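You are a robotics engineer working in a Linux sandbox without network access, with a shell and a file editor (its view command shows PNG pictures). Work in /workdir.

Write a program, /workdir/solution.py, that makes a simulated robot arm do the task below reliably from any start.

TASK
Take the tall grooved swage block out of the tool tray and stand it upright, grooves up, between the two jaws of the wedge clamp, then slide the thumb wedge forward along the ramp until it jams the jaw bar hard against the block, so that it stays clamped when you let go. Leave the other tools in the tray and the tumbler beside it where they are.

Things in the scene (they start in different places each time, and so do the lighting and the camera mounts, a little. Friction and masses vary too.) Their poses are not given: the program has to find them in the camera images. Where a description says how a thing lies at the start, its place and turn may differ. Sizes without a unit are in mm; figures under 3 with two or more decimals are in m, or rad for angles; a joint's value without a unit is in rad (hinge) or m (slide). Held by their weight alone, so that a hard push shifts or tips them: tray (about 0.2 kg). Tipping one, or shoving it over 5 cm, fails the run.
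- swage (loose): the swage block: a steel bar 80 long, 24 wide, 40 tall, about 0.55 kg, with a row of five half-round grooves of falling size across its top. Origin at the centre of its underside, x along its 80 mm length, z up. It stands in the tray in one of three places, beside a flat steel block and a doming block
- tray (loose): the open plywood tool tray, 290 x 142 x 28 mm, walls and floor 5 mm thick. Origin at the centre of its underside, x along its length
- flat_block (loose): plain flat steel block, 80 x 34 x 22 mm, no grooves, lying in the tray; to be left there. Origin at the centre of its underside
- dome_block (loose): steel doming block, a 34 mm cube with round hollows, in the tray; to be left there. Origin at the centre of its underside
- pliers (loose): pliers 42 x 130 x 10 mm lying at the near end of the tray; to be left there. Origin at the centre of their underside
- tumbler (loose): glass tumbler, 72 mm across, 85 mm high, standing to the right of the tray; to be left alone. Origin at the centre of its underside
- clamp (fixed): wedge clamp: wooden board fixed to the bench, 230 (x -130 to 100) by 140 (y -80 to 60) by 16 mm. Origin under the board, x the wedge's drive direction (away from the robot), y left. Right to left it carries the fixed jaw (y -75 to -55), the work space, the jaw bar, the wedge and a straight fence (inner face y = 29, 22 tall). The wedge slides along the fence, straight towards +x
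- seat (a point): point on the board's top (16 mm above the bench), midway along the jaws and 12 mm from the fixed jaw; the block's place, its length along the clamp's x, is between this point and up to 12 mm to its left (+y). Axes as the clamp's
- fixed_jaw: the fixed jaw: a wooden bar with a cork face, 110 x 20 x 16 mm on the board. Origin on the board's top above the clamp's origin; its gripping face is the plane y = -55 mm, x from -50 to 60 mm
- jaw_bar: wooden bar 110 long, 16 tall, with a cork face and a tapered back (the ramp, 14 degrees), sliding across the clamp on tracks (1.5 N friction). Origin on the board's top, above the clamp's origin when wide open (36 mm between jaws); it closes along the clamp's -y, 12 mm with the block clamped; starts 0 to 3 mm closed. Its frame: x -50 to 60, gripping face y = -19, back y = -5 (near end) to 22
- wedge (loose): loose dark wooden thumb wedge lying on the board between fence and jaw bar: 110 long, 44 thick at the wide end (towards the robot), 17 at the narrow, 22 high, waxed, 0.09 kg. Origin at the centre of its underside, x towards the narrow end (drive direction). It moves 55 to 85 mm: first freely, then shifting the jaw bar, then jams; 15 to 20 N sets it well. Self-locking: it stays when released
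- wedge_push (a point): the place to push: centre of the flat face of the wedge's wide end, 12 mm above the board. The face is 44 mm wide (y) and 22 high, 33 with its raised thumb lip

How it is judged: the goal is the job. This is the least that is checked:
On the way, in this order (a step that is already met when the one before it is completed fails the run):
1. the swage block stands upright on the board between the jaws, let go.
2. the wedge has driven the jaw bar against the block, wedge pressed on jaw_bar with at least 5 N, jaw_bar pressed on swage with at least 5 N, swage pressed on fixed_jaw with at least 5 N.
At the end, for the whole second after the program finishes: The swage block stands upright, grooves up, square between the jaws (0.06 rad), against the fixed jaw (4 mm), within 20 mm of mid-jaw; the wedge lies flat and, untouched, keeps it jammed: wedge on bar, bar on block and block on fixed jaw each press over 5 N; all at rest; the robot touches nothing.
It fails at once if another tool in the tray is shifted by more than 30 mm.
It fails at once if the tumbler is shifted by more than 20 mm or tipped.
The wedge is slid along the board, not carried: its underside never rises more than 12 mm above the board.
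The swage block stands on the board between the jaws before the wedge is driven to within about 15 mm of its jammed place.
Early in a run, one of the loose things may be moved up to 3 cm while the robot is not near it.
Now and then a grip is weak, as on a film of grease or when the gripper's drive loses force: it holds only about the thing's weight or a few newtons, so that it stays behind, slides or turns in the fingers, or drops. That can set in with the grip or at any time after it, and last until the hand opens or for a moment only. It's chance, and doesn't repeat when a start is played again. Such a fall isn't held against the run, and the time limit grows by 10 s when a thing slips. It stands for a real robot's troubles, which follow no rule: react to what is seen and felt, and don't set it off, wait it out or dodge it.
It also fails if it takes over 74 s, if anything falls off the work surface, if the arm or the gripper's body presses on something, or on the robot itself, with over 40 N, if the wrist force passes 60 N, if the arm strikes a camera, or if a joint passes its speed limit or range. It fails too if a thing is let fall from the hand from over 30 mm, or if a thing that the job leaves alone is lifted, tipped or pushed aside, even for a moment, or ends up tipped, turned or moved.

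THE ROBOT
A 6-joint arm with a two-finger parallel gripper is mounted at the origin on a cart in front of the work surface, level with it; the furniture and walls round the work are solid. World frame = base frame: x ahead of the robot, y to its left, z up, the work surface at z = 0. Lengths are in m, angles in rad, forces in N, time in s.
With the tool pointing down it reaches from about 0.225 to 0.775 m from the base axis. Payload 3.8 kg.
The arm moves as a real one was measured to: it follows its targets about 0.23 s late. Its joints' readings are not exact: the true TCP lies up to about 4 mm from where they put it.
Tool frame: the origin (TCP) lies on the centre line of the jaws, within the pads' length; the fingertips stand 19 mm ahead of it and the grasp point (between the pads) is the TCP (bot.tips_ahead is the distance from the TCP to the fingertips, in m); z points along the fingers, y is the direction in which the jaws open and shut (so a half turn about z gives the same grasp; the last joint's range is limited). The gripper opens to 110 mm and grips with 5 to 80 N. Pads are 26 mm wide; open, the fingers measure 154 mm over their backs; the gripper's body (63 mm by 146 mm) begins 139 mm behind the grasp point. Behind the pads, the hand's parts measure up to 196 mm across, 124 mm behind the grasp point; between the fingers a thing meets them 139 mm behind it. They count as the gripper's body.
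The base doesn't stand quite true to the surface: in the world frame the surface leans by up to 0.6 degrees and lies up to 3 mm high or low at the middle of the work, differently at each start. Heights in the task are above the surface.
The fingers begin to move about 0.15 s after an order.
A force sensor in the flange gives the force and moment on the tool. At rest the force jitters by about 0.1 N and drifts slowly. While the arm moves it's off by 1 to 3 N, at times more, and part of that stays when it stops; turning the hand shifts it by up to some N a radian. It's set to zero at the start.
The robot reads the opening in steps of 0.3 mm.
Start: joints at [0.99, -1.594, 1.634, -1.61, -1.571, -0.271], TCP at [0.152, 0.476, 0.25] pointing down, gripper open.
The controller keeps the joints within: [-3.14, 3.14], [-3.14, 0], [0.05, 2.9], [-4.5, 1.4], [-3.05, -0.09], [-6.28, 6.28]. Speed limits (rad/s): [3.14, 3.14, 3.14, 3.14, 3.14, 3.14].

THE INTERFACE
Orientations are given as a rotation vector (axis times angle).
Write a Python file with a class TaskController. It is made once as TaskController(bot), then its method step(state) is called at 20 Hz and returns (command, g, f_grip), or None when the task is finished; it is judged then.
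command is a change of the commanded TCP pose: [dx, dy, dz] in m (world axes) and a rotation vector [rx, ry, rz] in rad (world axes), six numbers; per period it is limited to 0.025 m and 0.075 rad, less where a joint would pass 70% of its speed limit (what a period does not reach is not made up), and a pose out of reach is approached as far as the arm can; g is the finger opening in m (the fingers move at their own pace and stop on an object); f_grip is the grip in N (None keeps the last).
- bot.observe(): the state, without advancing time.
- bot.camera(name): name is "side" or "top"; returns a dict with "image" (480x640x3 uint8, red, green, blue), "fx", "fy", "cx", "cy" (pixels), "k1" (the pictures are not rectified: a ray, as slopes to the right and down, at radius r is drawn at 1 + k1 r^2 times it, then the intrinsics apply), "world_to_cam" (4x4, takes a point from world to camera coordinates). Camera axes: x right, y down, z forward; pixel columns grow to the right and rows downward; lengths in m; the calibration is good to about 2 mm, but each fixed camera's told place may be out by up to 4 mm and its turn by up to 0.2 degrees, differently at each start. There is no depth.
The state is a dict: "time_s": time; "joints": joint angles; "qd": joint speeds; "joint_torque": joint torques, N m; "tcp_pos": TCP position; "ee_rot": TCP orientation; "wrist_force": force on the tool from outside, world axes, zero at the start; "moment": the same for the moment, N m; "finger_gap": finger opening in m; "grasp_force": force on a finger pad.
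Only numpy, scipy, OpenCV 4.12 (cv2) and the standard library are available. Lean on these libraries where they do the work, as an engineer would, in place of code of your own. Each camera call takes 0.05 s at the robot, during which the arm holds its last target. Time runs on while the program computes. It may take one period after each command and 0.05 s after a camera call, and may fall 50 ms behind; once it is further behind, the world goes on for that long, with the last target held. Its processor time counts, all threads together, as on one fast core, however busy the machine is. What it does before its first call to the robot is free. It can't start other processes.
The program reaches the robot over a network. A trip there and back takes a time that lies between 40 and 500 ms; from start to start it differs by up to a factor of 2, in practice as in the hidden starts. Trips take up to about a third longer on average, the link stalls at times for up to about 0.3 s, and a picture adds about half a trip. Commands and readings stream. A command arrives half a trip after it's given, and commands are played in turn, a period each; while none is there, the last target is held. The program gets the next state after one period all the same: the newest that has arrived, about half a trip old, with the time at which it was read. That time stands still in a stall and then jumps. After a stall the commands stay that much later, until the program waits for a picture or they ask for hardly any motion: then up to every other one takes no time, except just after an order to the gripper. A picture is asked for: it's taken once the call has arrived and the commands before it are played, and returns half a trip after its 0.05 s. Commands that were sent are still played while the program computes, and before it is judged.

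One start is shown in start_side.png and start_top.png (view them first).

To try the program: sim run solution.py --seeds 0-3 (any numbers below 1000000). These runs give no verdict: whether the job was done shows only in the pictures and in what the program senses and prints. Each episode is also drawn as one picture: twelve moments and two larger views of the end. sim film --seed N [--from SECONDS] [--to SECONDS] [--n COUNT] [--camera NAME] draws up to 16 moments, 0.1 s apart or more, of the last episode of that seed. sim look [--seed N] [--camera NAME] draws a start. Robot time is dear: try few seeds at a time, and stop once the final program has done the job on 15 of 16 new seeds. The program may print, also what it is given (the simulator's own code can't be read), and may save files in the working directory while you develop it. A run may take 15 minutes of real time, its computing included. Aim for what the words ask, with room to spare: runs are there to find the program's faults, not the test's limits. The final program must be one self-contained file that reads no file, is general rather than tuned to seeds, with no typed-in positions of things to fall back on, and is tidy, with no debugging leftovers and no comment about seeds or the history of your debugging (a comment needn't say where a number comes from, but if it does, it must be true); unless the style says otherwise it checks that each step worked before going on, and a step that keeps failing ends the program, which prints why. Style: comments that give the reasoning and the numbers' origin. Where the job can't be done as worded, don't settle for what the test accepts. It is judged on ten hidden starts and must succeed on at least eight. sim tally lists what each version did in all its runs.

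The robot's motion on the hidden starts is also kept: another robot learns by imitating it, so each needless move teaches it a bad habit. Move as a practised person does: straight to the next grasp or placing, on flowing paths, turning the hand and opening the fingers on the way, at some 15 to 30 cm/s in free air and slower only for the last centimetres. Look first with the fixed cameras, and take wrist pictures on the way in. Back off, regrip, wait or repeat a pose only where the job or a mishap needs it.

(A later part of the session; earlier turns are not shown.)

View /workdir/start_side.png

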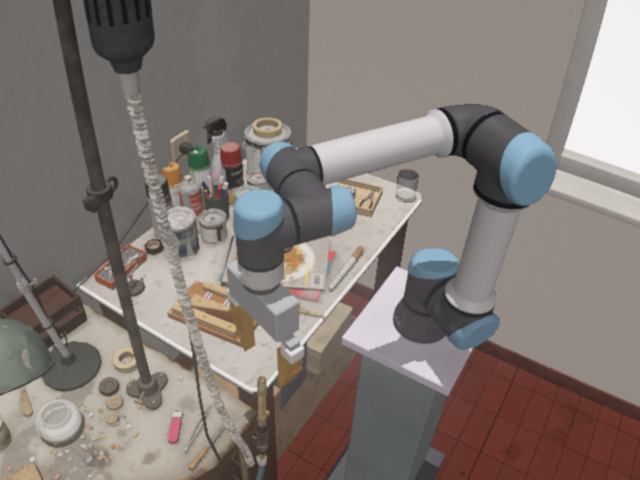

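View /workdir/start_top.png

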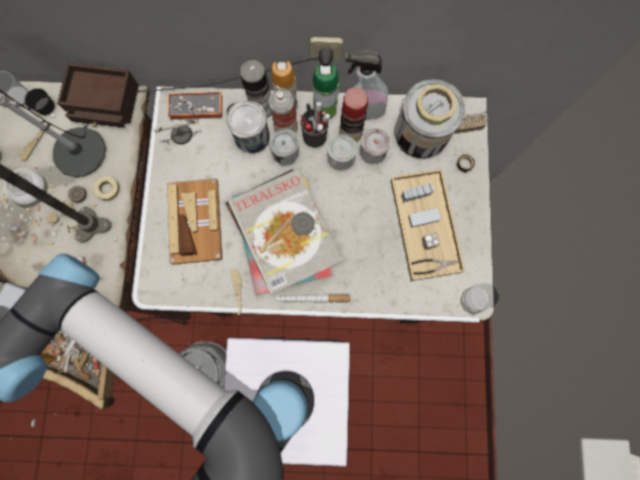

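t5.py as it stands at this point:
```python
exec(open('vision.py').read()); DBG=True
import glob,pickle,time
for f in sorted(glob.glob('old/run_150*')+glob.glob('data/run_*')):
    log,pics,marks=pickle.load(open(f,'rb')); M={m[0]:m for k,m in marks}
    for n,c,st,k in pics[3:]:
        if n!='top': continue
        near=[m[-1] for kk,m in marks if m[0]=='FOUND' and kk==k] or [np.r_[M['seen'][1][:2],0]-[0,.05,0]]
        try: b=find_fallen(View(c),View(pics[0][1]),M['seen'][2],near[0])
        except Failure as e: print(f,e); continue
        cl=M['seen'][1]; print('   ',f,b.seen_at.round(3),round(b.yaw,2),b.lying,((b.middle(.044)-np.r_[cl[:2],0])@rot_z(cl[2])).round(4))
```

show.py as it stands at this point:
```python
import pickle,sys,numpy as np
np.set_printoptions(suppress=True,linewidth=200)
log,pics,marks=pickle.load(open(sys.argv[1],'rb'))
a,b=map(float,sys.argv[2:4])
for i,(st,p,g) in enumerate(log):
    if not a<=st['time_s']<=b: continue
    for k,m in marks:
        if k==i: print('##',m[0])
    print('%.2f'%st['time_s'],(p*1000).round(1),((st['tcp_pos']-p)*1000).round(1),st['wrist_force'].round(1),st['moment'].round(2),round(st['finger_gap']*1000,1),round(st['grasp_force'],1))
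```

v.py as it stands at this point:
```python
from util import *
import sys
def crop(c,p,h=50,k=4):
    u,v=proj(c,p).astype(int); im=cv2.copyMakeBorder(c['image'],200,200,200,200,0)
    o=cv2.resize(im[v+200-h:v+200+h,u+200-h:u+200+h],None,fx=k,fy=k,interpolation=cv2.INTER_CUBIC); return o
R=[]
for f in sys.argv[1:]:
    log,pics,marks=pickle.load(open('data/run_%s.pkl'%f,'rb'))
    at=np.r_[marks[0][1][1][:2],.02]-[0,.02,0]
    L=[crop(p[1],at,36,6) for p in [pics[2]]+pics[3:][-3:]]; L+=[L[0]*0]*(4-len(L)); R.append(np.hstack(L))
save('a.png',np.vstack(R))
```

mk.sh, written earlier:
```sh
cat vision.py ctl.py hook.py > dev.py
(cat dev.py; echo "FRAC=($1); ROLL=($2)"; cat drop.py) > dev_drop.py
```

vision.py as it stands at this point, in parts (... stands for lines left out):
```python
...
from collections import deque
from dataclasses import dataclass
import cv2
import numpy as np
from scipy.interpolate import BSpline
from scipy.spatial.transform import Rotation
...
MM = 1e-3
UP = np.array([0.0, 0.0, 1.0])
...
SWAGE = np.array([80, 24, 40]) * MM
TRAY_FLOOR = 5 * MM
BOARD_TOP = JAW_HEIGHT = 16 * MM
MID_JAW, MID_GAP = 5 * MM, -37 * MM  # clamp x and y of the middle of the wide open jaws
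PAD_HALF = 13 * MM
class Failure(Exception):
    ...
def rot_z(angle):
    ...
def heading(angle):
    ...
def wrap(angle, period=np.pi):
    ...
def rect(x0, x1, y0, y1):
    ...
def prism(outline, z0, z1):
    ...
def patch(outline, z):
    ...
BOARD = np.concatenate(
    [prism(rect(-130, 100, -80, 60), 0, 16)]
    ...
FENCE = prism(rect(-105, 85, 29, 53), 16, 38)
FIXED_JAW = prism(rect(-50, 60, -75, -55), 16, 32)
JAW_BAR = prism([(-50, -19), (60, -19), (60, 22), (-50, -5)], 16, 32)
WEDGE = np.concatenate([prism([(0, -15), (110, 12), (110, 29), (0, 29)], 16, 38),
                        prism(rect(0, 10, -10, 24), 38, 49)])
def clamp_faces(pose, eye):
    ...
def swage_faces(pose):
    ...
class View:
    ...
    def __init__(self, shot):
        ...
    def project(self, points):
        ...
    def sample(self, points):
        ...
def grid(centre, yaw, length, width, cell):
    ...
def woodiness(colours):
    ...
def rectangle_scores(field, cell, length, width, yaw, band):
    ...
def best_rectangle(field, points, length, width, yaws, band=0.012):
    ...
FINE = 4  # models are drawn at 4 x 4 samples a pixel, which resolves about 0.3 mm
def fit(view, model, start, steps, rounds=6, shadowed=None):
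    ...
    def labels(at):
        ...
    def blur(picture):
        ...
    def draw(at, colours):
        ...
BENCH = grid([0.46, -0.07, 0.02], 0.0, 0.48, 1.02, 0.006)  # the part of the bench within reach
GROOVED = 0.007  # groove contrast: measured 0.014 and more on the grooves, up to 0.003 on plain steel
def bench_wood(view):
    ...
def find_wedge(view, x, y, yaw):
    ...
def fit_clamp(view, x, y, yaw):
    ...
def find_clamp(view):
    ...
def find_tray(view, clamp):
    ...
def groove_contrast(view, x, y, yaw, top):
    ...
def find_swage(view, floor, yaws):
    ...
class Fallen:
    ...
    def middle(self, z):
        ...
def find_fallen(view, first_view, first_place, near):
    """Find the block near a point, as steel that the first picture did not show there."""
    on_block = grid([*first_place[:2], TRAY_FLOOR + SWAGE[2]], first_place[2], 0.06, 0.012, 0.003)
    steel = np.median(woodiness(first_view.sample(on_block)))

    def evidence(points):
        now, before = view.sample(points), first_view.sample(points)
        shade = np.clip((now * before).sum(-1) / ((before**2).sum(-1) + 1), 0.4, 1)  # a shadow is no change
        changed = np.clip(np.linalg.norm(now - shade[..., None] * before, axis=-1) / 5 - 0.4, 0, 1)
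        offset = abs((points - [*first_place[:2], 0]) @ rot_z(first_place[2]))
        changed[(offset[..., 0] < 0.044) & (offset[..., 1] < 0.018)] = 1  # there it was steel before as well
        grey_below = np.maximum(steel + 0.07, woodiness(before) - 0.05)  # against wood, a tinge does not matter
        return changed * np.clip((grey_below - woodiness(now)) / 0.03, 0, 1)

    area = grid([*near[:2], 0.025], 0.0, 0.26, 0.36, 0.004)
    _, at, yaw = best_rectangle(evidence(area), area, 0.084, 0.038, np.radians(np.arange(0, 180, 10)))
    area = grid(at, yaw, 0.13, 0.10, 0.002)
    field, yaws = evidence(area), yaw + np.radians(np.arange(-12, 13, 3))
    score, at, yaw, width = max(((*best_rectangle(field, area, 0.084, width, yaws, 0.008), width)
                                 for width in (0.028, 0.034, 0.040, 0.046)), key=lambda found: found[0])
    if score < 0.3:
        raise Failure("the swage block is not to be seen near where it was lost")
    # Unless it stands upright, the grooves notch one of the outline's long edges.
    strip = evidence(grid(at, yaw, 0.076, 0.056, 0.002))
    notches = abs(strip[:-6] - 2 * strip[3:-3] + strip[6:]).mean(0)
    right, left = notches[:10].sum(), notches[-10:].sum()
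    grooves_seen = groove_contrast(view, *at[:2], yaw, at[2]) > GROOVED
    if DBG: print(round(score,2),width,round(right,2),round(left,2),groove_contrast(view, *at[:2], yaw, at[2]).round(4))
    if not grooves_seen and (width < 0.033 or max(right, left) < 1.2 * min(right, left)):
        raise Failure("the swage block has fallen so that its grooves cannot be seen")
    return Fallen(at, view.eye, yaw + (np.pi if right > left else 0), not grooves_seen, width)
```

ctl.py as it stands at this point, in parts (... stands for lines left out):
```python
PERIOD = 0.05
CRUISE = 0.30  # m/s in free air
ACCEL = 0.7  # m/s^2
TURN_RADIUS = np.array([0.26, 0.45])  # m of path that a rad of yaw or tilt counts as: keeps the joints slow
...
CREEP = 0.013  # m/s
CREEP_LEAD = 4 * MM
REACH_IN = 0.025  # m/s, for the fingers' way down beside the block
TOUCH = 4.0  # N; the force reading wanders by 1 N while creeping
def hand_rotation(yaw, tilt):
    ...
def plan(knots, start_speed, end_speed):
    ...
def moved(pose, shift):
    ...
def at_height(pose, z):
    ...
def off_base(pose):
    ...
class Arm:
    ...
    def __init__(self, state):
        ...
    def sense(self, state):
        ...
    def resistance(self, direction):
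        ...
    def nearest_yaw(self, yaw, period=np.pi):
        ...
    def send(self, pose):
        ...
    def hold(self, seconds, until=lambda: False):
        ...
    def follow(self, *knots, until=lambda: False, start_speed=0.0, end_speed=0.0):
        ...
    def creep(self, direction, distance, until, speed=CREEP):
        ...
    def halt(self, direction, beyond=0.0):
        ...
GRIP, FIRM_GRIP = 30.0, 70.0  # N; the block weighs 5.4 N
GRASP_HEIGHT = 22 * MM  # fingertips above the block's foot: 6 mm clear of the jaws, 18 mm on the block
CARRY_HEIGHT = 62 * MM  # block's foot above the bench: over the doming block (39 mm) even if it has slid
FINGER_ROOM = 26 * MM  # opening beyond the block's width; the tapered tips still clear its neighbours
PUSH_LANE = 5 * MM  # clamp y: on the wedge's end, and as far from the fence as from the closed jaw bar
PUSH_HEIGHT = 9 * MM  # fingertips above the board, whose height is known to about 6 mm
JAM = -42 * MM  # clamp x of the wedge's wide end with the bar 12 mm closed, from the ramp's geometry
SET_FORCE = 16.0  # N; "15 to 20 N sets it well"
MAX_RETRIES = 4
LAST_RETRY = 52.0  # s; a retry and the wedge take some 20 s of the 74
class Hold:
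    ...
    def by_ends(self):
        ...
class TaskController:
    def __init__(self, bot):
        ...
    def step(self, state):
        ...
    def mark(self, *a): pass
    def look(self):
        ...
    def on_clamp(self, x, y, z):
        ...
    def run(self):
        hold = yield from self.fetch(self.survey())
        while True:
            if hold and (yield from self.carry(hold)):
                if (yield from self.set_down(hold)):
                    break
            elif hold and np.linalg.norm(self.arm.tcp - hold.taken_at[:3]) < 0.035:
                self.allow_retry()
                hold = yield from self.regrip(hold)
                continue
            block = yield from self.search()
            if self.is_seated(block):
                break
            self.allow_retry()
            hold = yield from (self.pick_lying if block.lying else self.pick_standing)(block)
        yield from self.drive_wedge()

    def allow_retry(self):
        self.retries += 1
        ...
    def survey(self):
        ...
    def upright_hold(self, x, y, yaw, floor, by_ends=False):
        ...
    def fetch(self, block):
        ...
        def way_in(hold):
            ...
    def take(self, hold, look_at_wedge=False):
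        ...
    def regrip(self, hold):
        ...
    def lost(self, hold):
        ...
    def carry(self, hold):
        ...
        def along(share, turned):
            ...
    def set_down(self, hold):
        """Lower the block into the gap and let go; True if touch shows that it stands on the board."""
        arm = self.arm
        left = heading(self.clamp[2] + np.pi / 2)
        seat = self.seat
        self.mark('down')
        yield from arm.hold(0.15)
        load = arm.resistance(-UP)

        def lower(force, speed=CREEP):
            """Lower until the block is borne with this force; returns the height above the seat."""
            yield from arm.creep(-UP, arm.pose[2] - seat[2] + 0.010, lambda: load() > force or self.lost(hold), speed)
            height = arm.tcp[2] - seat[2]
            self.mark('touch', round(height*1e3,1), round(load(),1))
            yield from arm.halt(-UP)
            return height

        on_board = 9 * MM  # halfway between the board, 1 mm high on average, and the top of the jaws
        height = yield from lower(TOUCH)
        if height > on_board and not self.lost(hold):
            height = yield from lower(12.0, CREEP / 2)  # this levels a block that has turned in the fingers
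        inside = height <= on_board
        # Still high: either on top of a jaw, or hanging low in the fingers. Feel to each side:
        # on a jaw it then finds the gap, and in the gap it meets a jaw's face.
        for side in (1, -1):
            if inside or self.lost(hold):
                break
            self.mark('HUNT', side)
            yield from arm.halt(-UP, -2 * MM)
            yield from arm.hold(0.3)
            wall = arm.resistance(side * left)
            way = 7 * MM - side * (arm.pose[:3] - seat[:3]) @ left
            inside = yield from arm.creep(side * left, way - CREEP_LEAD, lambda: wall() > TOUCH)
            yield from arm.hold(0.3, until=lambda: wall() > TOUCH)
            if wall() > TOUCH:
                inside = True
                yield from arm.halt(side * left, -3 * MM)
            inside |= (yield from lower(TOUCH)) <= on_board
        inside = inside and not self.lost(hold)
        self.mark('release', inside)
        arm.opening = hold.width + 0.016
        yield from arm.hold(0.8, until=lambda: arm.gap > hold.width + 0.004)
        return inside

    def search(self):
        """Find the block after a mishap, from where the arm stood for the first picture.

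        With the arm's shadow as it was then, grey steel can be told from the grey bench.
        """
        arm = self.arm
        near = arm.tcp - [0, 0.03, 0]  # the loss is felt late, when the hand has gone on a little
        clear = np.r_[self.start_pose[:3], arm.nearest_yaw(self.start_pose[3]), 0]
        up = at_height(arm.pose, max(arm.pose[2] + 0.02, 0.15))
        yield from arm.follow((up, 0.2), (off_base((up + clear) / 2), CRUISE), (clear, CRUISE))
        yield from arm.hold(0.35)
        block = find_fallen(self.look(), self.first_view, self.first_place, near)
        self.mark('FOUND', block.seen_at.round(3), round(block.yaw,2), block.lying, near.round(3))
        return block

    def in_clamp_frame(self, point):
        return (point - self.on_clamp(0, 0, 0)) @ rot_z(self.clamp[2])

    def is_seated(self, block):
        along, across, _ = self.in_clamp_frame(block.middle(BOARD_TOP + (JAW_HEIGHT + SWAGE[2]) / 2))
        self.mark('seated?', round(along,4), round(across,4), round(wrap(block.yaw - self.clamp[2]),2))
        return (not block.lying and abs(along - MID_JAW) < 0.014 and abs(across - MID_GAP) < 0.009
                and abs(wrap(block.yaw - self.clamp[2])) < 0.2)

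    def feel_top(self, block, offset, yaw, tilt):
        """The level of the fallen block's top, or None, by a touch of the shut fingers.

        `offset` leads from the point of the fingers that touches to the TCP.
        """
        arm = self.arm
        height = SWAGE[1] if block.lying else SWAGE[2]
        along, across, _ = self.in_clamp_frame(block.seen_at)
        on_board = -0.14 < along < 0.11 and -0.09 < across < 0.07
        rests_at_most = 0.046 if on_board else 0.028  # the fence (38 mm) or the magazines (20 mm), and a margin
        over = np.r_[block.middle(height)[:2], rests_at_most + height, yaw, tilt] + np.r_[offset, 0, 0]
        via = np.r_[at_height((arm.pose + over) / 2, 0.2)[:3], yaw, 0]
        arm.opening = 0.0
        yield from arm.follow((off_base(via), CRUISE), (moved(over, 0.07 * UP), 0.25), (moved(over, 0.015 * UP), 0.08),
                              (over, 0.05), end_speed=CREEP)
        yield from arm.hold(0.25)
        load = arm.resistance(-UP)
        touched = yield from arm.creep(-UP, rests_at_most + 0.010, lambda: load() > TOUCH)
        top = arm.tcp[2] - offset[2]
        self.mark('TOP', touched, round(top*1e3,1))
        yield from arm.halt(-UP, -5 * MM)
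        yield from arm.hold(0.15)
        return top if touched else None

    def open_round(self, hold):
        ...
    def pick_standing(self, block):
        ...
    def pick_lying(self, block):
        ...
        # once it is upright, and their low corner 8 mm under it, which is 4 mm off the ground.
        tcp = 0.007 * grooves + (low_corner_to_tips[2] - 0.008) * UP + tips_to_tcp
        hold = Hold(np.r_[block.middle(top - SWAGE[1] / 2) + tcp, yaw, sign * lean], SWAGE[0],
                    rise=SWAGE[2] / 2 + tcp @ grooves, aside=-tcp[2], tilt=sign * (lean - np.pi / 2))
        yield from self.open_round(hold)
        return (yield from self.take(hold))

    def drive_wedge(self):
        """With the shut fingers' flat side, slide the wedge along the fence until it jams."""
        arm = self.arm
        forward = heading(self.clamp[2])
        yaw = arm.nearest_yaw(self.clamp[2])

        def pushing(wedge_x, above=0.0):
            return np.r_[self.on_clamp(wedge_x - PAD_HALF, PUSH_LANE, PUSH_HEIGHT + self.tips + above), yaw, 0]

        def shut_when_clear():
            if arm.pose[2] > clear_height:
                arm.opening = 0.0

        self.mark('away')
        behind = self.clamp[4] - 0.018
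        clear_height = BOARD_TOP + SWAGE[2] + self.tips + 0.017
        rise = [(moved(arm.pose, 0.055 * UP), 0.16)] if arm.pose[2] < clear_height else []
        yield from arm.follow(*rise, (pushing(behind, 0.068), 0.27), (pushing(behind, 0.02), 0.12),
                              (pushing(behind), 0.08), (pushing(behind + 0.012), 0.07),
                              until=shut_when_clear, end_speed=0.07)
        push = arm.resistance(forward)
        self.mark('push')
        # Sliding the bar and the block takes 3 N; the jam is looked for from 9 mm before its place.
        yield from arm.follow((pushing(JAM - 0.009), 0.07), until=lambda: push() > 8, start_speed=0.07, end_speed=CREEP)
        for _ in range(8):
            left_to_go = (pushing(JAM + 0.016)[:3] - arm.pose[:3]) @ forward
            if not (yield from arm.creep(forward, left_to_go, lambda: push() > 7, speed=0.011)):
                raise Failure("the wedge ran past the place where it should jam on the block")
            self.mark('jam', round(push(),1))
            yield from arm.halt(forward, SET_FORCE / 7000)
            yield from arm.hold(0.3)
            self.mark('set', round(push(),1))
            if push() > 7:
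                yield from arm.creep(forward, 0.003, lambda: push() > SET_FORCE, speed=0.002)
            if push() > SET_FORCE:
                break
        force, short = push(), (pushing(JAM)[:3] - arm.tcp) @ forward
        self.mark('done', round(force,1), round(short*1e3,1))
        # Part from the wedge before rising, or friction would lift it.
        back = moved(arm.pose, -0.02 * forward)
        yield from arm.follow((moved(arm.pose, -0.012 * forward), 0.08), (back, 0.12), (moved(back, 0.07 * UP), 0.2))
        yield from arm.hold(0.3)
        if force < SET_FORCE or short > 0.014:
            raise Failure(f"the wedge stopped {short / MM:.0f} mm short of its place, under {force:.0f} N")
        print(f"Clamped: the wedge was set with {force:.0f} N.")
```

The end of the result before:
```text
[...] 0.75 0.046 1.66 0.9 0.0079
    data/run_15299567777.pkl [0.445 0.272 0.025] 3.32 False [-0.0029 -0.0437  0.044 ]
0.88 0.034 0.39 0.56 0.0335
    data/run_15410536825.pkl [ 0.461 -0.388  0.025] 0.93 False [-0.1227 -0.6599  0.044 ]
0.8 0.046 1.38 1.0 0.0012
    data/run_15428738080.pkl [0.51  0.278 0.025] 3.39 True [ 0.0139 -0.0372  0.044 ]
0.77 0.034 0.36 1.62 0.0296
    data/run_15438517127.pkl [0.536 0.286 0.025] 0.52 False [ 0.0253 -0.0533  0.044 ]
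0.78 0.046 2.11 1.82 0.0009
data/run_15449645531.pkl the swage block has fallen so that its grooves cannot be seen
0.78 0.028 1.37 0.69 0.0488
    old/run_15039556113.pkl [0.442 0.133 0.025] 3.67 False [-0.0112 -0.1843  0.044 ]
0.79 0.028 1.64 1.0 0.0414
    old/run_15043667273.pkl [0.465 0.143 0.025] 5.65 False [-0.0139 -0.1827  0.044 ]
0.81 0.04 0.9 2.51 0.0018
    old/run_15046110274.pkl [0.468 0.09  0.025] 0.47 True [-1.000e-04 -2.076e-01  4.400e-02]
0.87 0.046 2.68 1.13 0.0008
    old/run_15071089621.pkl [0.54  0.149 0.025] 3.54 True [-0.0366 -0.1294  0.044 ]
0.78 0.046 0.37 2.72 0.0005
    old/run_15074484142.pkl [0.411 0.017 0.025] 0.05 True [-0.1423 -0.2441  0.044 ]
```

```bash
cd /workdir; python3 - <<'E'
def rep(a,b):
    global s
    assert s.count(a)==1,a
    s=s.replace(a,b)
def between(a,b,new):
    global s
    i=s.index(a); j=s.index(b,i) if b else len(s); s=s[:i]+new+s[j:]
s=open('vision.py').read()
between("    # Unless it stands upright","    grooves_seen =",'''    # Unless it stands upright, the grooves bite into the face from one side: 8 to 16 mm off its middle.
    strip = view.sample(grid(at, yaw, 0.068, 0.032, 0.002))
    ripple = np.linalg.norm(strip[:-6] - 2 * strip[3:-3] + strip[6:], axis=-1).mean(0)
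    right, left = ripple[:5].sum(), ripple[-5:].sum()
''')
rep("1.2 * min","1.4 * min")
open('vision.py','w').write(s)

s=open('ctl.py').read()
between("        on_board = 9 * MM","    def search(self)",'''        on_board = 9 * MM  # between the board (1 mm higher than foreseen on average) and the top of the jaws
        height = yield from lower(TOUCH)
        if height > on_board and not self.lost(hold):
            height = yield from lower(12.0, CREEP / 2)  # helps to level a block that has turned in the fingers
        # Still high: it is either on top of a jaw or hanging low in the fingers. Feel to each side:
        # on a jaw it then finds the gap, and in the gap it meets a jaw's face.
        for offset in np.array([7, -7, -13, 13]) * MM:
            if height <= on_board or self.lost(hold):
                break
            self.mark('HUNT', offset)
            yield from arm.halt(-UP, -2 * MM)
            yield from arm.hold(0.3)
            way = offset - (arm.pose[:3] - seat[:3]) @ left
            side = np.sign(way) * left
            wall = arm.resistance(side)
            yield from arm.creep(side, abs(way) - CREEP_LEAD, lambda: wall() > TOUCH)
            yield from arm.hold(0.3, until=lambda: wall() > TOUCH)
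            in_gap = wall() > TOUCH
            if in_gap:
                yield from arm.halt(side, -3 * MM)
            height = yield from lower(TOUCH)
            if in_gap:
                break
        seated = height <= on_board and not self.lost(hold)
        self.mark('release', seated)
        yield from self.let_go(hold)
        return seated

    def let_go(self, hold):
        self.arm.opening = hold.width + 0.016
        yield from self.arm.hold(0.8, until=lambda: self.arm.gap > hold.width + 0.004)

''')
rep('''            self.allow_retry()
            hold = yield from (self.pick_lying if block.lying else self.pick_standing)(block)
''','''            self.allow_retry()
            if self.leans_in_gap(block):
                hold = None
                yield from self.right_in_gap(block)
            else:
                hold = yield from (self.pick_lying if block.lying else self.pick_standing)(block)
''')
between("    def is_seated","    def feel_top",'''    def is_over_gap(self, block, reach_along, reach_across):
        along, across, _ = self.in_clamp_frame(block.middle(BOARD_TOP + (JAW_HEIGHT + SWAGE[2]) / 2))
        self.mark('over gap?', round(along,4), round(across,4), round(wrap(block.yaw - self.clamp[2]),2), block.width)
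        return (abs(along - MID_JAW) < reach_along and abs(across - MID_GAP) < reach_across
                and abs(wrap(block.yaw - self.clamp[2])) < 0.2)

    def is_seated(self, block):
        return not block.lying and block.width < 0.037 and self.is_over_gap(block, 0.014, 0.009)

    def leans_in_gap(self, block):
        return block.width > 0.037 and self.is_over_gap(block, 0.04, 0.012)

    def come_over(self, pose):
        """From the looking place to a pose, arriving from above."""
        arm = self.arm
        via = np.r_[at_height((arm.pose + pose) / 2, 0.2)[:4], 0]
        via[3] = pose[3]
        yield from arm.follow((off_base(via), CRUISE), (moved(pose, 0.07 * UP), 0.25),
                              (moved(pose, 0.015 * UP), 0.08), (pose, 0.05), end_speed=CREEP)

''')
rep('''        via = np.r_[at_height((arm.pose + over) / 2, 0.2)[:3], yaw, 0]
        arm.opening = 0.0
        yield from arm.follow((off_base(via), CRUISE), (moved(over, 0.07 * UP), 0.25), (moved(over, 0.015 * UP), 0.08),
                              (over, 0.05), end_speed=CREEP)
''','''        arm.opening = 0.0
        yield from self.come_over(over)
''')
rep('''        via = np.r_[at_height((arm.pose + pose) / 2, 0.2)[:4], 0]
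        via[3] = pose[3]
''','''        via = np.r_[(arm.pose[:2] + pose[:2]) / 2, 0.2, pose[3], 0]
''')
rep("    def drive_wedge",'''    def right_in_gap(self, block):
        """Roll upright a block that has its foot in the gap and leans on a jaw.

        The gap's geometry allows a lean of 35 to 75 degrees and puts the block's middle 22 mm above
        the board. Turned back by 55 degrees it is well short of its tipping angle (31) and stands.
        """
        arm = self.arm
        left = heading(self.clamp[2] + np.pi / 2)
        grooves = np.sign(heading(block.yaw + np.pi / 2) @ left) * left
        yaw = arm.nearest_yaw(self.clamp[2] + np.pi / 2)
        sign, roll = np.sign(heading(yaw) @ grooves), np.radians(55)

        def hand(middle, lean):
            """The pose with the fingertips 8 mm short of the block's middle, so that they clear the jaws."""
            return np.r_[middle + (0.008 + self.tips) * (np.sin(lean) * grooves + np.cos(lean) * UP), yaw, sign * lean]

        hold = Hold(hand(block.middle(BOARD_TOP + 0.022), roll / 2), SWAGE[0], rise=0.0)
        arm.opening = hold.width + FINGER_ROOM
        yield from self.come_over(moved(hold.taken_at, 0.025 * UP))
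        if (yield from self.take(hold)):
            strain = arm.force
            upright = hand(self.on_clamp(MID_JAW, MID_GAP, 0.025), -roll / 2)
            r = yield from arm.follow((moved((arm.pose + upright) / 2, 0.006 * UP), 0.15), (upright, 0.15),
                                  until=lambda: np.linalg.norm(arm.force - strain) > 25)
            yield from arm.hold(0.3)
            self.mark('RIGHTED', r)
            yield from self.let_go(hold)

    def drive_wedge''')
open('ctl.py','w').write(s)
E
python3 t5.py; sed -i '/if DBG/d' vision.py; mv data/run_* old/; sh mk.sh 0.82,.95 .1,.4
F="grep -v -e .00.seen -e close -e lift -e again -e wedge.\[ -e drawn -e push -e away -e run$"; sim run dev_drop.py --seeds 38-43| $F
```

```text
0.76 0.046 87.62 6.39 0.0113
    data/run_15299567777.pkl [0.442 0.276 0.025] 3.26 False [-0.0049 -0.0394  0.044 ]
0.75 0.046 108.45 6.06 0.0079
    data/run_15299567777.pkl [0.445 0.272 0.025] 3.32 False [-0.0029 -0.0437  0.044 ]
0.88 0.034 90.98 77.64 0.0335
    data/run_15410536825.pkl [ 0.461 -0.388  0.025] 4.07 False [-0.1227 -0.6599  0.044 ]
0.8 0.046 6.99 73.85 0.0012
    data/run_15428738080.pkl [0.51  0.278 0.025] 0.24 True [ 0.0139 -0.0372  0.044 ]
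0.77 0.034 121.0 159.66 0.0296
    data/run_15438517127.pkl [0.536 0.286 0.025] 0.52 False [ 0.0253 -0.0533  0.044 ]
0.78 0.046 15.49 88.92 0.0009
    data/run_15449645531.pkl [0.495 0.284 0.025] 0.05 True [-0.0192 -0.0377  0.044 ]
0.78 0.028 104.62 83.74 0.0488
    old/run_15039556113.pkl [0.442 0.133 0.025] 3.67 False [-0.0112 -0.1843  0.044 ]
0.79 0.028 129.56 169.59 0.0414
    old/run_15043667273.pkl [0.465 0.143 0.025] 2.51 False [-0.0139 -0.1827  0.044 ]
0.81 0.04 10.85 56.73 0.0018
    old/run_15046110274.pkl [0.468 0.09  0.025] 0.47 True [-1.000e-04 -2.076e-01  4.400e-02]
0.87 0.046 67.36 9.24 0.0008
    old/run_15071089621.pkl [0.54  0.149 0.025] 3.54 True [-0.0366 -0.1294  0.044 ]
0.78 0.046 13.86 53.22 0.0005
    old/run_15074484142.pkl [0.411 0.017 0.025] 0.05 True [-0.1423 -0.2441  0.044 ]
seed 38: ran (33.8 s, 0.3 s of it while the program computed)
  peaks (forces smoothed over 0.04 s; joint_speed as a share of its limit): {'wrist_N': 24.36, 'joint_speed': 0.59}
  printed:
    5.83 gripped 0.021924 29.98746560826808
    8.43 FORCED 0.85 0.33
    8.77 WEAK 4.6678707003593445
    8.87 down
    9.03 touch 38.9 -0.5
    9.07 release False
    11.97 FOUND [0.498 0.287 0.025] 0.52 True [0.496 0.239 0.092]
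    11.97 over gap? 0.0037 -0.0259 0.29 0.046
    16.93 TOP True 50.9
    19.52 gripped 0.076995 69.75830287788995
    22.93 down
    25.22 touch 2.9 5.3
    25.27 release True
    30.82 jam 10.5
    31.18 set 19.3
    31.18 done 19.3 1.9
    Clamped: the wedge was set with 19 N.
    /workdir/data/run_15602610967.pkl
seed 39: ran (29.83 s, 0.29 s of it while the program computed)
  peaks (forces smoothed over 0.04 s; joint_speed as a share of its limit): {'wrist_N': 30.47, 'joint_speed': 0.44}
  printed:
    5.88 gripped 0.021924 30.094998255372047
    8.47 FORCED 0.85 0.24
    8.78 WEAK 0.26867899290664354
    8.97 LOST [0.50823635 0.27613129 0.10493733]
    11.47 FOUND [0.507 0.222 0.025] 3.37 False [0.508 0.246 0.105]
    11.47 over gap? -0.0116 -0.1111 0.08 0.028
    16.92 TOP True 43.4
    19.02 gripped 0.021924 29.981589037925005
    20.07 down
    22.32 touch 4.2 8.9
    22.37 release True
    26.82 jam 18.7
    27.17 set 23.6
    27.17 done 23.6 1.1
    Clamped: the wedge was set with 24 N.
    /workdir/data/run_15601329557.pkl
seed 40: ran (42.44 s, 0.28 s of it while the program computed)
  peaks (forces smoothed over 0.04 s; joint_speed as a share of its limit): {'wrist_N': 22.06, 'joint_speed': 0.58}
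  printed:
    5.51 gripped 0.021924 29.9897477015611
    8.10 FORCED 0.86 0.36
    8.31 WEAK 14.12927359342575
    8.41 down
    8.56 touch 30.7 0.6
    8.60 release False
    11.46 FOUND [0.501 0.285 0.025] 0.07 True [0.514 0.25  0.086]
    11.46 over gap? -0.0132 -0.0367 0.01 0.046
    15.32 gripped 0.077256 28.35541605949402
    18.73 RIGHTED False
    21.57 FOUND [0.502 0.282 0.025] 0.12 False [0.515 0.238 0.065]
    21.57 over gap? -0.0127 -0.0396 0.06 0.034
    27.22 TOP True 54.3
    29.12 gripped 0.021924 34.850613104204484
    29.88 down
    31.32 touch 14.7 5.9
    31.42 touch 14.2 13.8
    31.47 HUNT 0.007
    34.32 touch -1.4 7.1
    34.37 release True
    39.46 jam 8.3
    39.82 set 17.9
    39.82 done 17.9 -8.2
    Clamped: the wedge was set with 18 N.
    /workdir/data/run_15617282520.pkl
seed 41: ran (30.4 s, 0.34 s of it while the program computed)
  peaks (forces smoothed over 0.04 s; joint_speed as a share of its limit): {'wrist_N': 18.34, 'joint_speed': 0.42}
  printed:
    5.67 gripped 0.021924 29.98783288956531
    8.52 FORCED 0.95 0.11
    8.68 down
    8.82 touch 31.5 4.4
    8.88 WEAK 0.0
    8.97 touch 26.5 3.1
    9.03 release False
    11.93 FOUND [0.531 0.282 0.025] 3.42 False [0.522 0.245 0.084]
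    11.93 over gap? 0.0085 -0.0375 -0.02 0.046
    15.96 gripped 0.077256 29.99113053374458
    19.36 RIGHTED False
    22.26 FOUND [0.529 0.286 0.025] 0.35 False [0.518 0.258 0.065]
    22.26 over gap? 0.008 -0.0326 0.05 0.034
    27.43 jam 8.6
    27.78 set 16.3
    27.78 done 16.3 -4.7
    Clamped: the wedge was set with 16 N.
    /workdir/data/run_15608053486.pkl
seed 42: ran (50.42 s, 0.29 s of it while the program computed)
  peaks (forces smoothed over 0.04 s; joint_speed as a share of its limit): {'wrist_N': 26.36, 'joint_speed': 0.38}
  printed:
    5.92 gripped 0.021924 30.07581364363432
    8.68 FORCED 0.9 0.13
    9.03 WEAK 0.0
    9.07 down
    9.22 touch 37.3 -0.5
    9.28 release False
    12.22 FOUND [0.514 0.274 0.025] 0.3 True [0.509 0.238 0.092]
    12.22 over gap? 0.0047 -0.0371 0.04 0.046
    16.16 gripped 0.077778 29.99370899051428
    18.48 RIGHTED True
    21.46 FOUND [0.518 0.274 0.025] 0.3 True [0.511 0.235 0.068]
    21.46 over gap? 0.0086 -0.0377 0.04 0.046
    25.44 gripped 0.077517 33.80982019007206
    27.18 RIGHTED True
    30.09 FOUND [0.523 0.277 0.025] 0.3 True [0.512 0.241 0.067]
    30.09 over gap? 0.0139 -0.036 0.04 0.046
    34.12 gripped 0.077778 29.987578243017197
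    36.62 RIGHTED True
    39.52 FOUND [0.523 0.277 0.025] 0.3 True [0.513 0.235 0.067]
    39.52 over gap? 0.0139 -0.0368 0.04 0.046
    43.57 gripped 0.076473 30.020445473492146
    45.92 RIGHTED True
    48.82 FOUND [0.525 0.277 0.025] 0.3 True [0.514 0.237 0.068]
    Stopped: the swage block is still not between the jaws after 5 tries
    /workdir/data/run_15650224421.pkl
seed 43: ran (30.48 s, 0.33 s of it while the program computed)
  peaks (forces smoothed over 0.04 s; joint_speed as a share of its limit): {'wrist_N': 20.93, 'joint_speed': 0.39}
  printed:
    5.72 gripped 0.021924 29.967039422313064
    8.47 down
    8.47 FORCED 0.9 0.21
    8.72 touch 27.0 4.6
    8.77 WEAK 0.0
    8.92 touch 25.2 4.6
    8.97 release False
    11.97 FOUND [0.546 0.244 0.025] 3.44 False [0.539 0.216 0.082]
    11.97 over gap? 0.0044 -0.0438 -0.01 0.046
    16.14 gripped 0.077778 29.994188546534133
    19.53 RIGHTED False
    22.54 FOUND [0.555 0.254 0.025] 3.49 False [0.535 0.228 0.065]
    22.54 over gap? 0.0157 -0.0373 0.04 0.034
    27.49 jam 7.3
    27.84 set 18.5
    27.84 done 18.5 -0.0
    Clamped: the wedge was set with 19 N.
    /workdir/data/run_15633370499.pkl
```

```bash
cd /workdir; python3 show.py data/run_15650224421.pkl 16 18.6; python3 show.py data/run_15601329557.pkl 26.2 27.5; python3 v.py 15650224421 15602610967 15617282520 15633370499
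```

View /workdir/pics/a.png

```text
16.01 [507.4 282.3  61.9] [-0. -0.  1.] [ 0.4 -3.   0.3] [1.19 0.33 0.09] 106.0 0.0
16.06 [507.4 282.3  61.9] [-0.  -0.   0.6] [ 0.4 -2.8  0.4] [1.17 0.32 0.07] 101.3 0.0
16.11 [507.4 282.3  61.9] [-0.1 -0.   0.4] [-10.7  -4.6   1.8] [ 0.58  3.39 -1.53] 86.1 4.2
## gripped
16.16 [507.4 282.2  62. ] [-0.   0.1  0.2] [ 1.8 -0.6  0.3] [1.53 0.22 0.24] 77.8 30.0
16.21 [507.4 282.1  62.1] [-0.   0.3  0.1] [ 0.4 -2.   1.9] [1.12 0.45 0.06] 77.8 30.0
16.26 [507.5 281.8  62.2] [-0.1  0.5 -0.1] [ 0.1 -2.2  2.5] [1.04 0.51 0.02] 77.8 30.0
16.31 [507.5 281.4  62.4] [-0.1  0.9 -0.3] [ 0.2 -2.1  2.7] [0.98 0.54 0.  ] 77.8 30.0
16.36 [507.6 281.   62.7] [-0.2  1.3 -0.5] [-0.2 -2.   3. ] [ 1.01  0.61 -0.01] 77.8 30.0
16.41 [507.7 280.6  62.9] [-0.3  1.8 -0.8] [ 0.3 -1.9  2.8] [0.99 0.57 0.  ] 77.8 30.0
16.46 [507.8 280.1  63.1] [-0.4  2.1 -1. ] [-0.2 -1.7  2.9] [1.02 0.51 0.03] 77.8 30.0
16.51 [507.9 279.7  63.3] [-0.5  2.5 -1.1] [ 0.1 -1.4  2. ] [1.15 0.4  0.07] 77.8 30.0
16.56 [508.  279.2  63.6] [-0.5  2.7 -1.3] [ 0.4 -1.1  1.2] [1.37 0.35 0.12] 77.8 30.0
16.61 [508.1 278.8  63.8] [-0.6  2.9 -1.4] [-0.2 -0.7  1.5] [1.49 0.41 0.08] 77.8 30.0
16.66 [508.1 278.3  64. ] [-0.6  3.1 -1.4] [-0.4  0.4  2.1] [1.62 0.44 0.09] 77.8 30.0
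16.71 [508.2 277.9  64.2] [-0.6  3.2 -1.4] [-0.6  1.7  2.7] [1.76 0.48 0.1 ] 77.8 30.0
16.76 [508.3 277.4  64.3] [-0.6  3.3 -1.3] [-0.5  1.7  3. ] [1.9  0.5  0.11] 77.8 30.0
16.81 [508.4 277.   64.5] [-0.6  3.4 -1.3] [-0.5  2.2  4.1] [2.01 0.54 0.11] 77.8 30.0
16.86 [508.5 276.6  64.7] [-0.6  3.5 -1.2] [-1.1  3.8  5.3] [2.09 0.57 0.09] 77.8 30.0
16.91 [508.6 276.1  64.9] [-0.6  3.6 -1.1] [-1.6  5.2  4.8] [2.26 0.59 0.05] 77.8 30.0
16.96 [508.7 275.7  65. ] [-0.6  3.7 -1. ] [-2.   5.9  5.7] [2.36 0.63 0.05] 77.8 30.0
17.01 [508.7 275.2  65.2] [-0.6  3.8 -1. ] [-2.   6.2  5.5] [2.51 0.65 0.07] 77.8 30.0
17.06 [508.8 274.8  65.3] [-0.6  3.9 -0.9] [-2.6  7.1  5.3] [2.65 0.66 0.05] 77.8 30.0
17.10 [508.9 274.3  65.4] [-0.6  4.  -0.8] [-2.   7.   6.2] [2.72 0.7  0.06] 77.8 30.0
17.16 [509.  273.9  65.6] [-0.6  4.  -0.7] [-2.5  8.3  7. ] [2.86 0.73 0.04] 77.8 30.0
17.20 [509.1 273.4  65.7] [-0.6  4.2 -0.7] [-2.4  8.2  7.3] [2.92 0.75 0.06] 77.8 30.0
17.26 [509.2 273.   65.8] [-0.6  4.2 -0.5] [-2.7  8.2  7.8] [2.97 0.77 0.01] 77.8 30.0
17.31 [509.3 272.6  65.9] [-0.5  4.2 -0.5] [-3.  9.  8.] [3.01 0.81 0.04] 77.8 30.0
17.36 [509.3 272.1  66. ] [-0.5  4.2 -0.4] [-2.8 10.2  9.1] [3.03 0.85 0.02] 77.8 30.0
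17.41 [509.4 271.7  66.1] [-0.5  4.3 -0.2] [-2.6  9.5 10. ] [3.06 0.91 0.04] 77.8 30.0
17.46 [509.5 271.2  66.2] [-0.5  4.3 -0.1] [-2.3  9.6 10.8] [3.09 0.94 0.04] 77.8 30.0
17.51 [509.6 270.8  66.3] [-0.5  4.4 -0. ] [-3.2 10.5 11.7] [ 3.15  0.98 -0.  ] 77.8 30.0
17.56 [509.7 270.3  66.3] [-0.4  4.4  0.1] [-3.5 11.  12.4] [ 3.18  1.04 -0.01] 77.8 30.0
17.61 [509.8 269.9  66.4] [-0.4  4.5  0.2] [-3.5 10.9 12.2] [ 3.25  1.07 -0.02] 77.8 30.0
17.66 [509.9 269.4  66.4] [-0.4  4.5  0.3] [-3.9 11.1 12.8] [ 3.32  1.13 -0.04] 77.8 30.0
17.71 [509.9 269.   66.5] [-0.4  4.6  0.4] [-4.6 11.6 13.7] [ 3.36  1.19 -0.07] 77.8 30.0
17.76 [510.  268.6  66.5] [-0.4  4.6  0.5] [-4.2 12.2 14. ] [ 3.45  1.23 -0.04] 77.8 30.0
17.81 [510.1 268.1  66.6] [-0.3  4.7  0.6] [-4.5 11.9 15.5] [ 3.49  1.28 -0.04] 77.8 30.0
17.86 [510.2 267.7  66.6] [-0.3  4.7  0.7] [-4.3 12.6 16. ] [ 3.55  1.34 -0.03] 77.8 30.0
17.91 [510.3 267.2  66.6] [-0.3  4.8  0.8] [-4.  13.1 16.6] [ 3.65  1.39 -0.03] 77.8 30.0
17.96 [510.4 266.8  66.6] [-0.3  4.8  0.9] [-5.  13.2 17.6] [ 3.72  1.47 -0.03] 77.8 30.0
18.01 [510.5 266.3  66.6] [-0.2  4.9  1.1] [-5.  12.8 18.4] [ 3.79  1.53 -0.02] 77.8 30.0
18.06 [510.5 265.9  66.6] [-0.2  4.9  1.2] [-5.1 13.6 18.8] [ 3.91  1.5  -0.02] 77.8 30.0
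18.11 [510.6 265.5  66.6] [-0.2  4.9  1.3] [-4.7 13.3 18.3] [ 4.03  1.5  -0.01] 77.8 30.0
18.16 [510.7 265.   66.6] [-0.2  5.   1.3] [-4.9 13.1 19.2] [4.1  1.5  0.01] 77.8 30.0
18.21 [510.8 264.6  66.6] [-0.2  5.   1.4] [-4.8 13.6 19.8] [4.2  1.51 0.01] 77.8 30.0
18.25 [510.8 264.6  66.6] [-0.1  4.7  1.5] [-4.5 14.5 19.9] [4.3  1.49 0.01] 77.8 30.0
18.31 [510.8 264.6  66.6] [-0.   4.2  1.5] [-5.3 14.5 19.7] [4.42 1.61 0.02] 77.8 30.0
18.36 [510.8 264.6  66.6] [0.1 3.8 1.6] [-5.7 14.8 20.3] [4.53 1.57 0.01] 77.8 30.0
18.41 [510.8 264.6  66.6] [0.2 3.4 1.6] [-5.4 14.5 21.2] [4.76 1.58 0.02] 77.8 30.0
18.46 [510.8 264.6  66.6] [0.3 3.  1.7] [-5.2 15.  21. ] [4.91 1.65 0.03] 77.8 30.0
18.48 [510.8 264.6  66.6] [0.4 2.9 1.7] [-5.4 14.9 21.4] [4.91 1.69 0.04] 77.8 30.0
## RIGHTED
18.48 [510.8 264.6  66.6] [0.4 2.9 1.7] [-5.4 14.9 21.4] [4.91 1.69 0.04] 77.8 30.0
26.22 [440.9 326.1  44. ] [-4.  -0.6 -0.1] [-2.2 -2.2  2.5] [-0.37  1.2   0.04] 0.5 1.9
26.27 [441.4 326.2  44. ] [-4.  -0.6 -0.1] [-2.1 -2.5  2.2] [-0.37  1.19  0.05] 0.5 1.9
26.32 [441.9 326.2  44. ] [-4.  -0.6 -0.1] [-2.5 -2.3  2.4] [-0.36  1.18  0.04] 0.5 1.9
26.37 [442.4 326.3  44. ] [-4.  -0.6 -0.1] [-2.6 -2.8  2.7] [-0.37  1.2   0.05] 0.5 1.9
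26.41 [442.8 326.4  44. ] [-4.  -0.6 -0.1] [-2.6 -3.3  2.4] [-0.38  1.2   0.06] 0.5 1.9
26.47 [443.3 326.4  44. ] [-3.9 -0.6 -0.1] [-2.4 -3.4  2.4] [-0.38  1.2   0.06] 0.5 1.9
26.52 [443.8 326.5  44. ] [-4.  -0.6 -0.1] [-2.3 -2.9  2.5] [-0.38  1.19  0.06] 0.5 1.9
26.57 [444.3 326.6  44. ] [-4.  -0.6 -0.1] [-2.5 -3.   2.8] [-0.4   1.2   0.05] 0.5 1.9
26.59 [444.5 326.6  44. ] [-4.  -0.6 -0.1] [-4.5 -3.   3.2] [-0.51  1.81  0.05] 0.5 3.0
26.59 [444.5 326.6  44. ] [-4.  -0.6 -0.1] [-4.5 -3.   3.2] [-0.51  1.81  0.05] 0.5 3.0
26.59 [444.5 326.6  44. ] [-4.  -0.6 -0.1] [-4.5 -3.   3.2] [-0.51  1.81  0.05] 0.5 3.0
26.59 [444.5 326.6  44. ] [-4.  -0.6 -0.1] [-4.5 -3.   3.2] [-0.51  1.81  0.05] 0.5 3.0
## jam
26.82 [443.4 326.5  44. ] [-2.3 -0.3 -0.5] [-17.9  -6.4  11.5] [-1.62  6.17  0.05] 0.5 9.9
26.87 [443.4 326.5  44. ] [-2.2 -0.2 -0.5] [-19.7  -7.2  12.3] [-1.76  6.69  0.05] 0.5 10.7
26.92 [443.4 326.5  44. ] [-2.1 -0.2 -0.6] [-21.1  -7.2  13.3] [-1.91  7.15  0.03] 0.5 11.4
26.97 [443.4 326.5  44. ] [-2.1 -0.2 -0.6] [-22.9  -7.8  14.7] [-2.06  7.72  0.03] 0.5 12.3
27.02 [443.4 326.5  44. ] [-2.  -0.2 -0.7] [-24.5  -8.2  15.3] [-2.2   8.21  0.02] 0.5 13.1
27.07 [443.4 326.5  44. ] [-2.  -0.2 -0.7] [-24.7  -8.2  15.6] [-2.24  8.29  0.02] 0.5 13.3
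27.12 [443.4 326.5  44. ] [-2.1 -0.2 -0.7] [-23.6  -8.   14.7] [-2.14  7.92  0.03] 0.5 12.6
## set
## done
27.17 [442.5 326.3  44. ] [-1.2 -0.  -0.7] [-22.6  -7.6  13.3] [-2.    7.56  0.04] 0.5 12.0
27.22 [440. 326.  44.] [ 1.3  0.4 -0.6] [-21.8  -7.2  12.5] [-1.85  7.27  0.03] 0.5 11.6
27.26 [436.  325.4  44. ] [ 5.2  0.9 -0.6] [-21.1  -7.1  12. ] [-1.77  7.1   0.04] 0.5 11.3
27.32 [431.9 324.8  44. ] [ 9.3  1.5 -0.6] [-20.5  -6.6  11.5] [-1.69  6.92  0.04] 0.5 11.0
27.37 [427.3 324.1  44.1] [13.8  2.2 -0.7] [-19.1  -6.5  10.7] [-1.58  6.58  0.04] 0.5 10.5
27.42 [425.7 323.9  49.2] [15.3  2.4 -5.7] [-15.3  -5.3   7.4] [-1.16  5.22  0.05] 0.5 8.3
27.47 [425.  323.8  55.1] [ 15.7   2.4 -11.6] [-5.3 -2.3  0.3] [-0.27  2.12  0.06] 0.5 3.3
```

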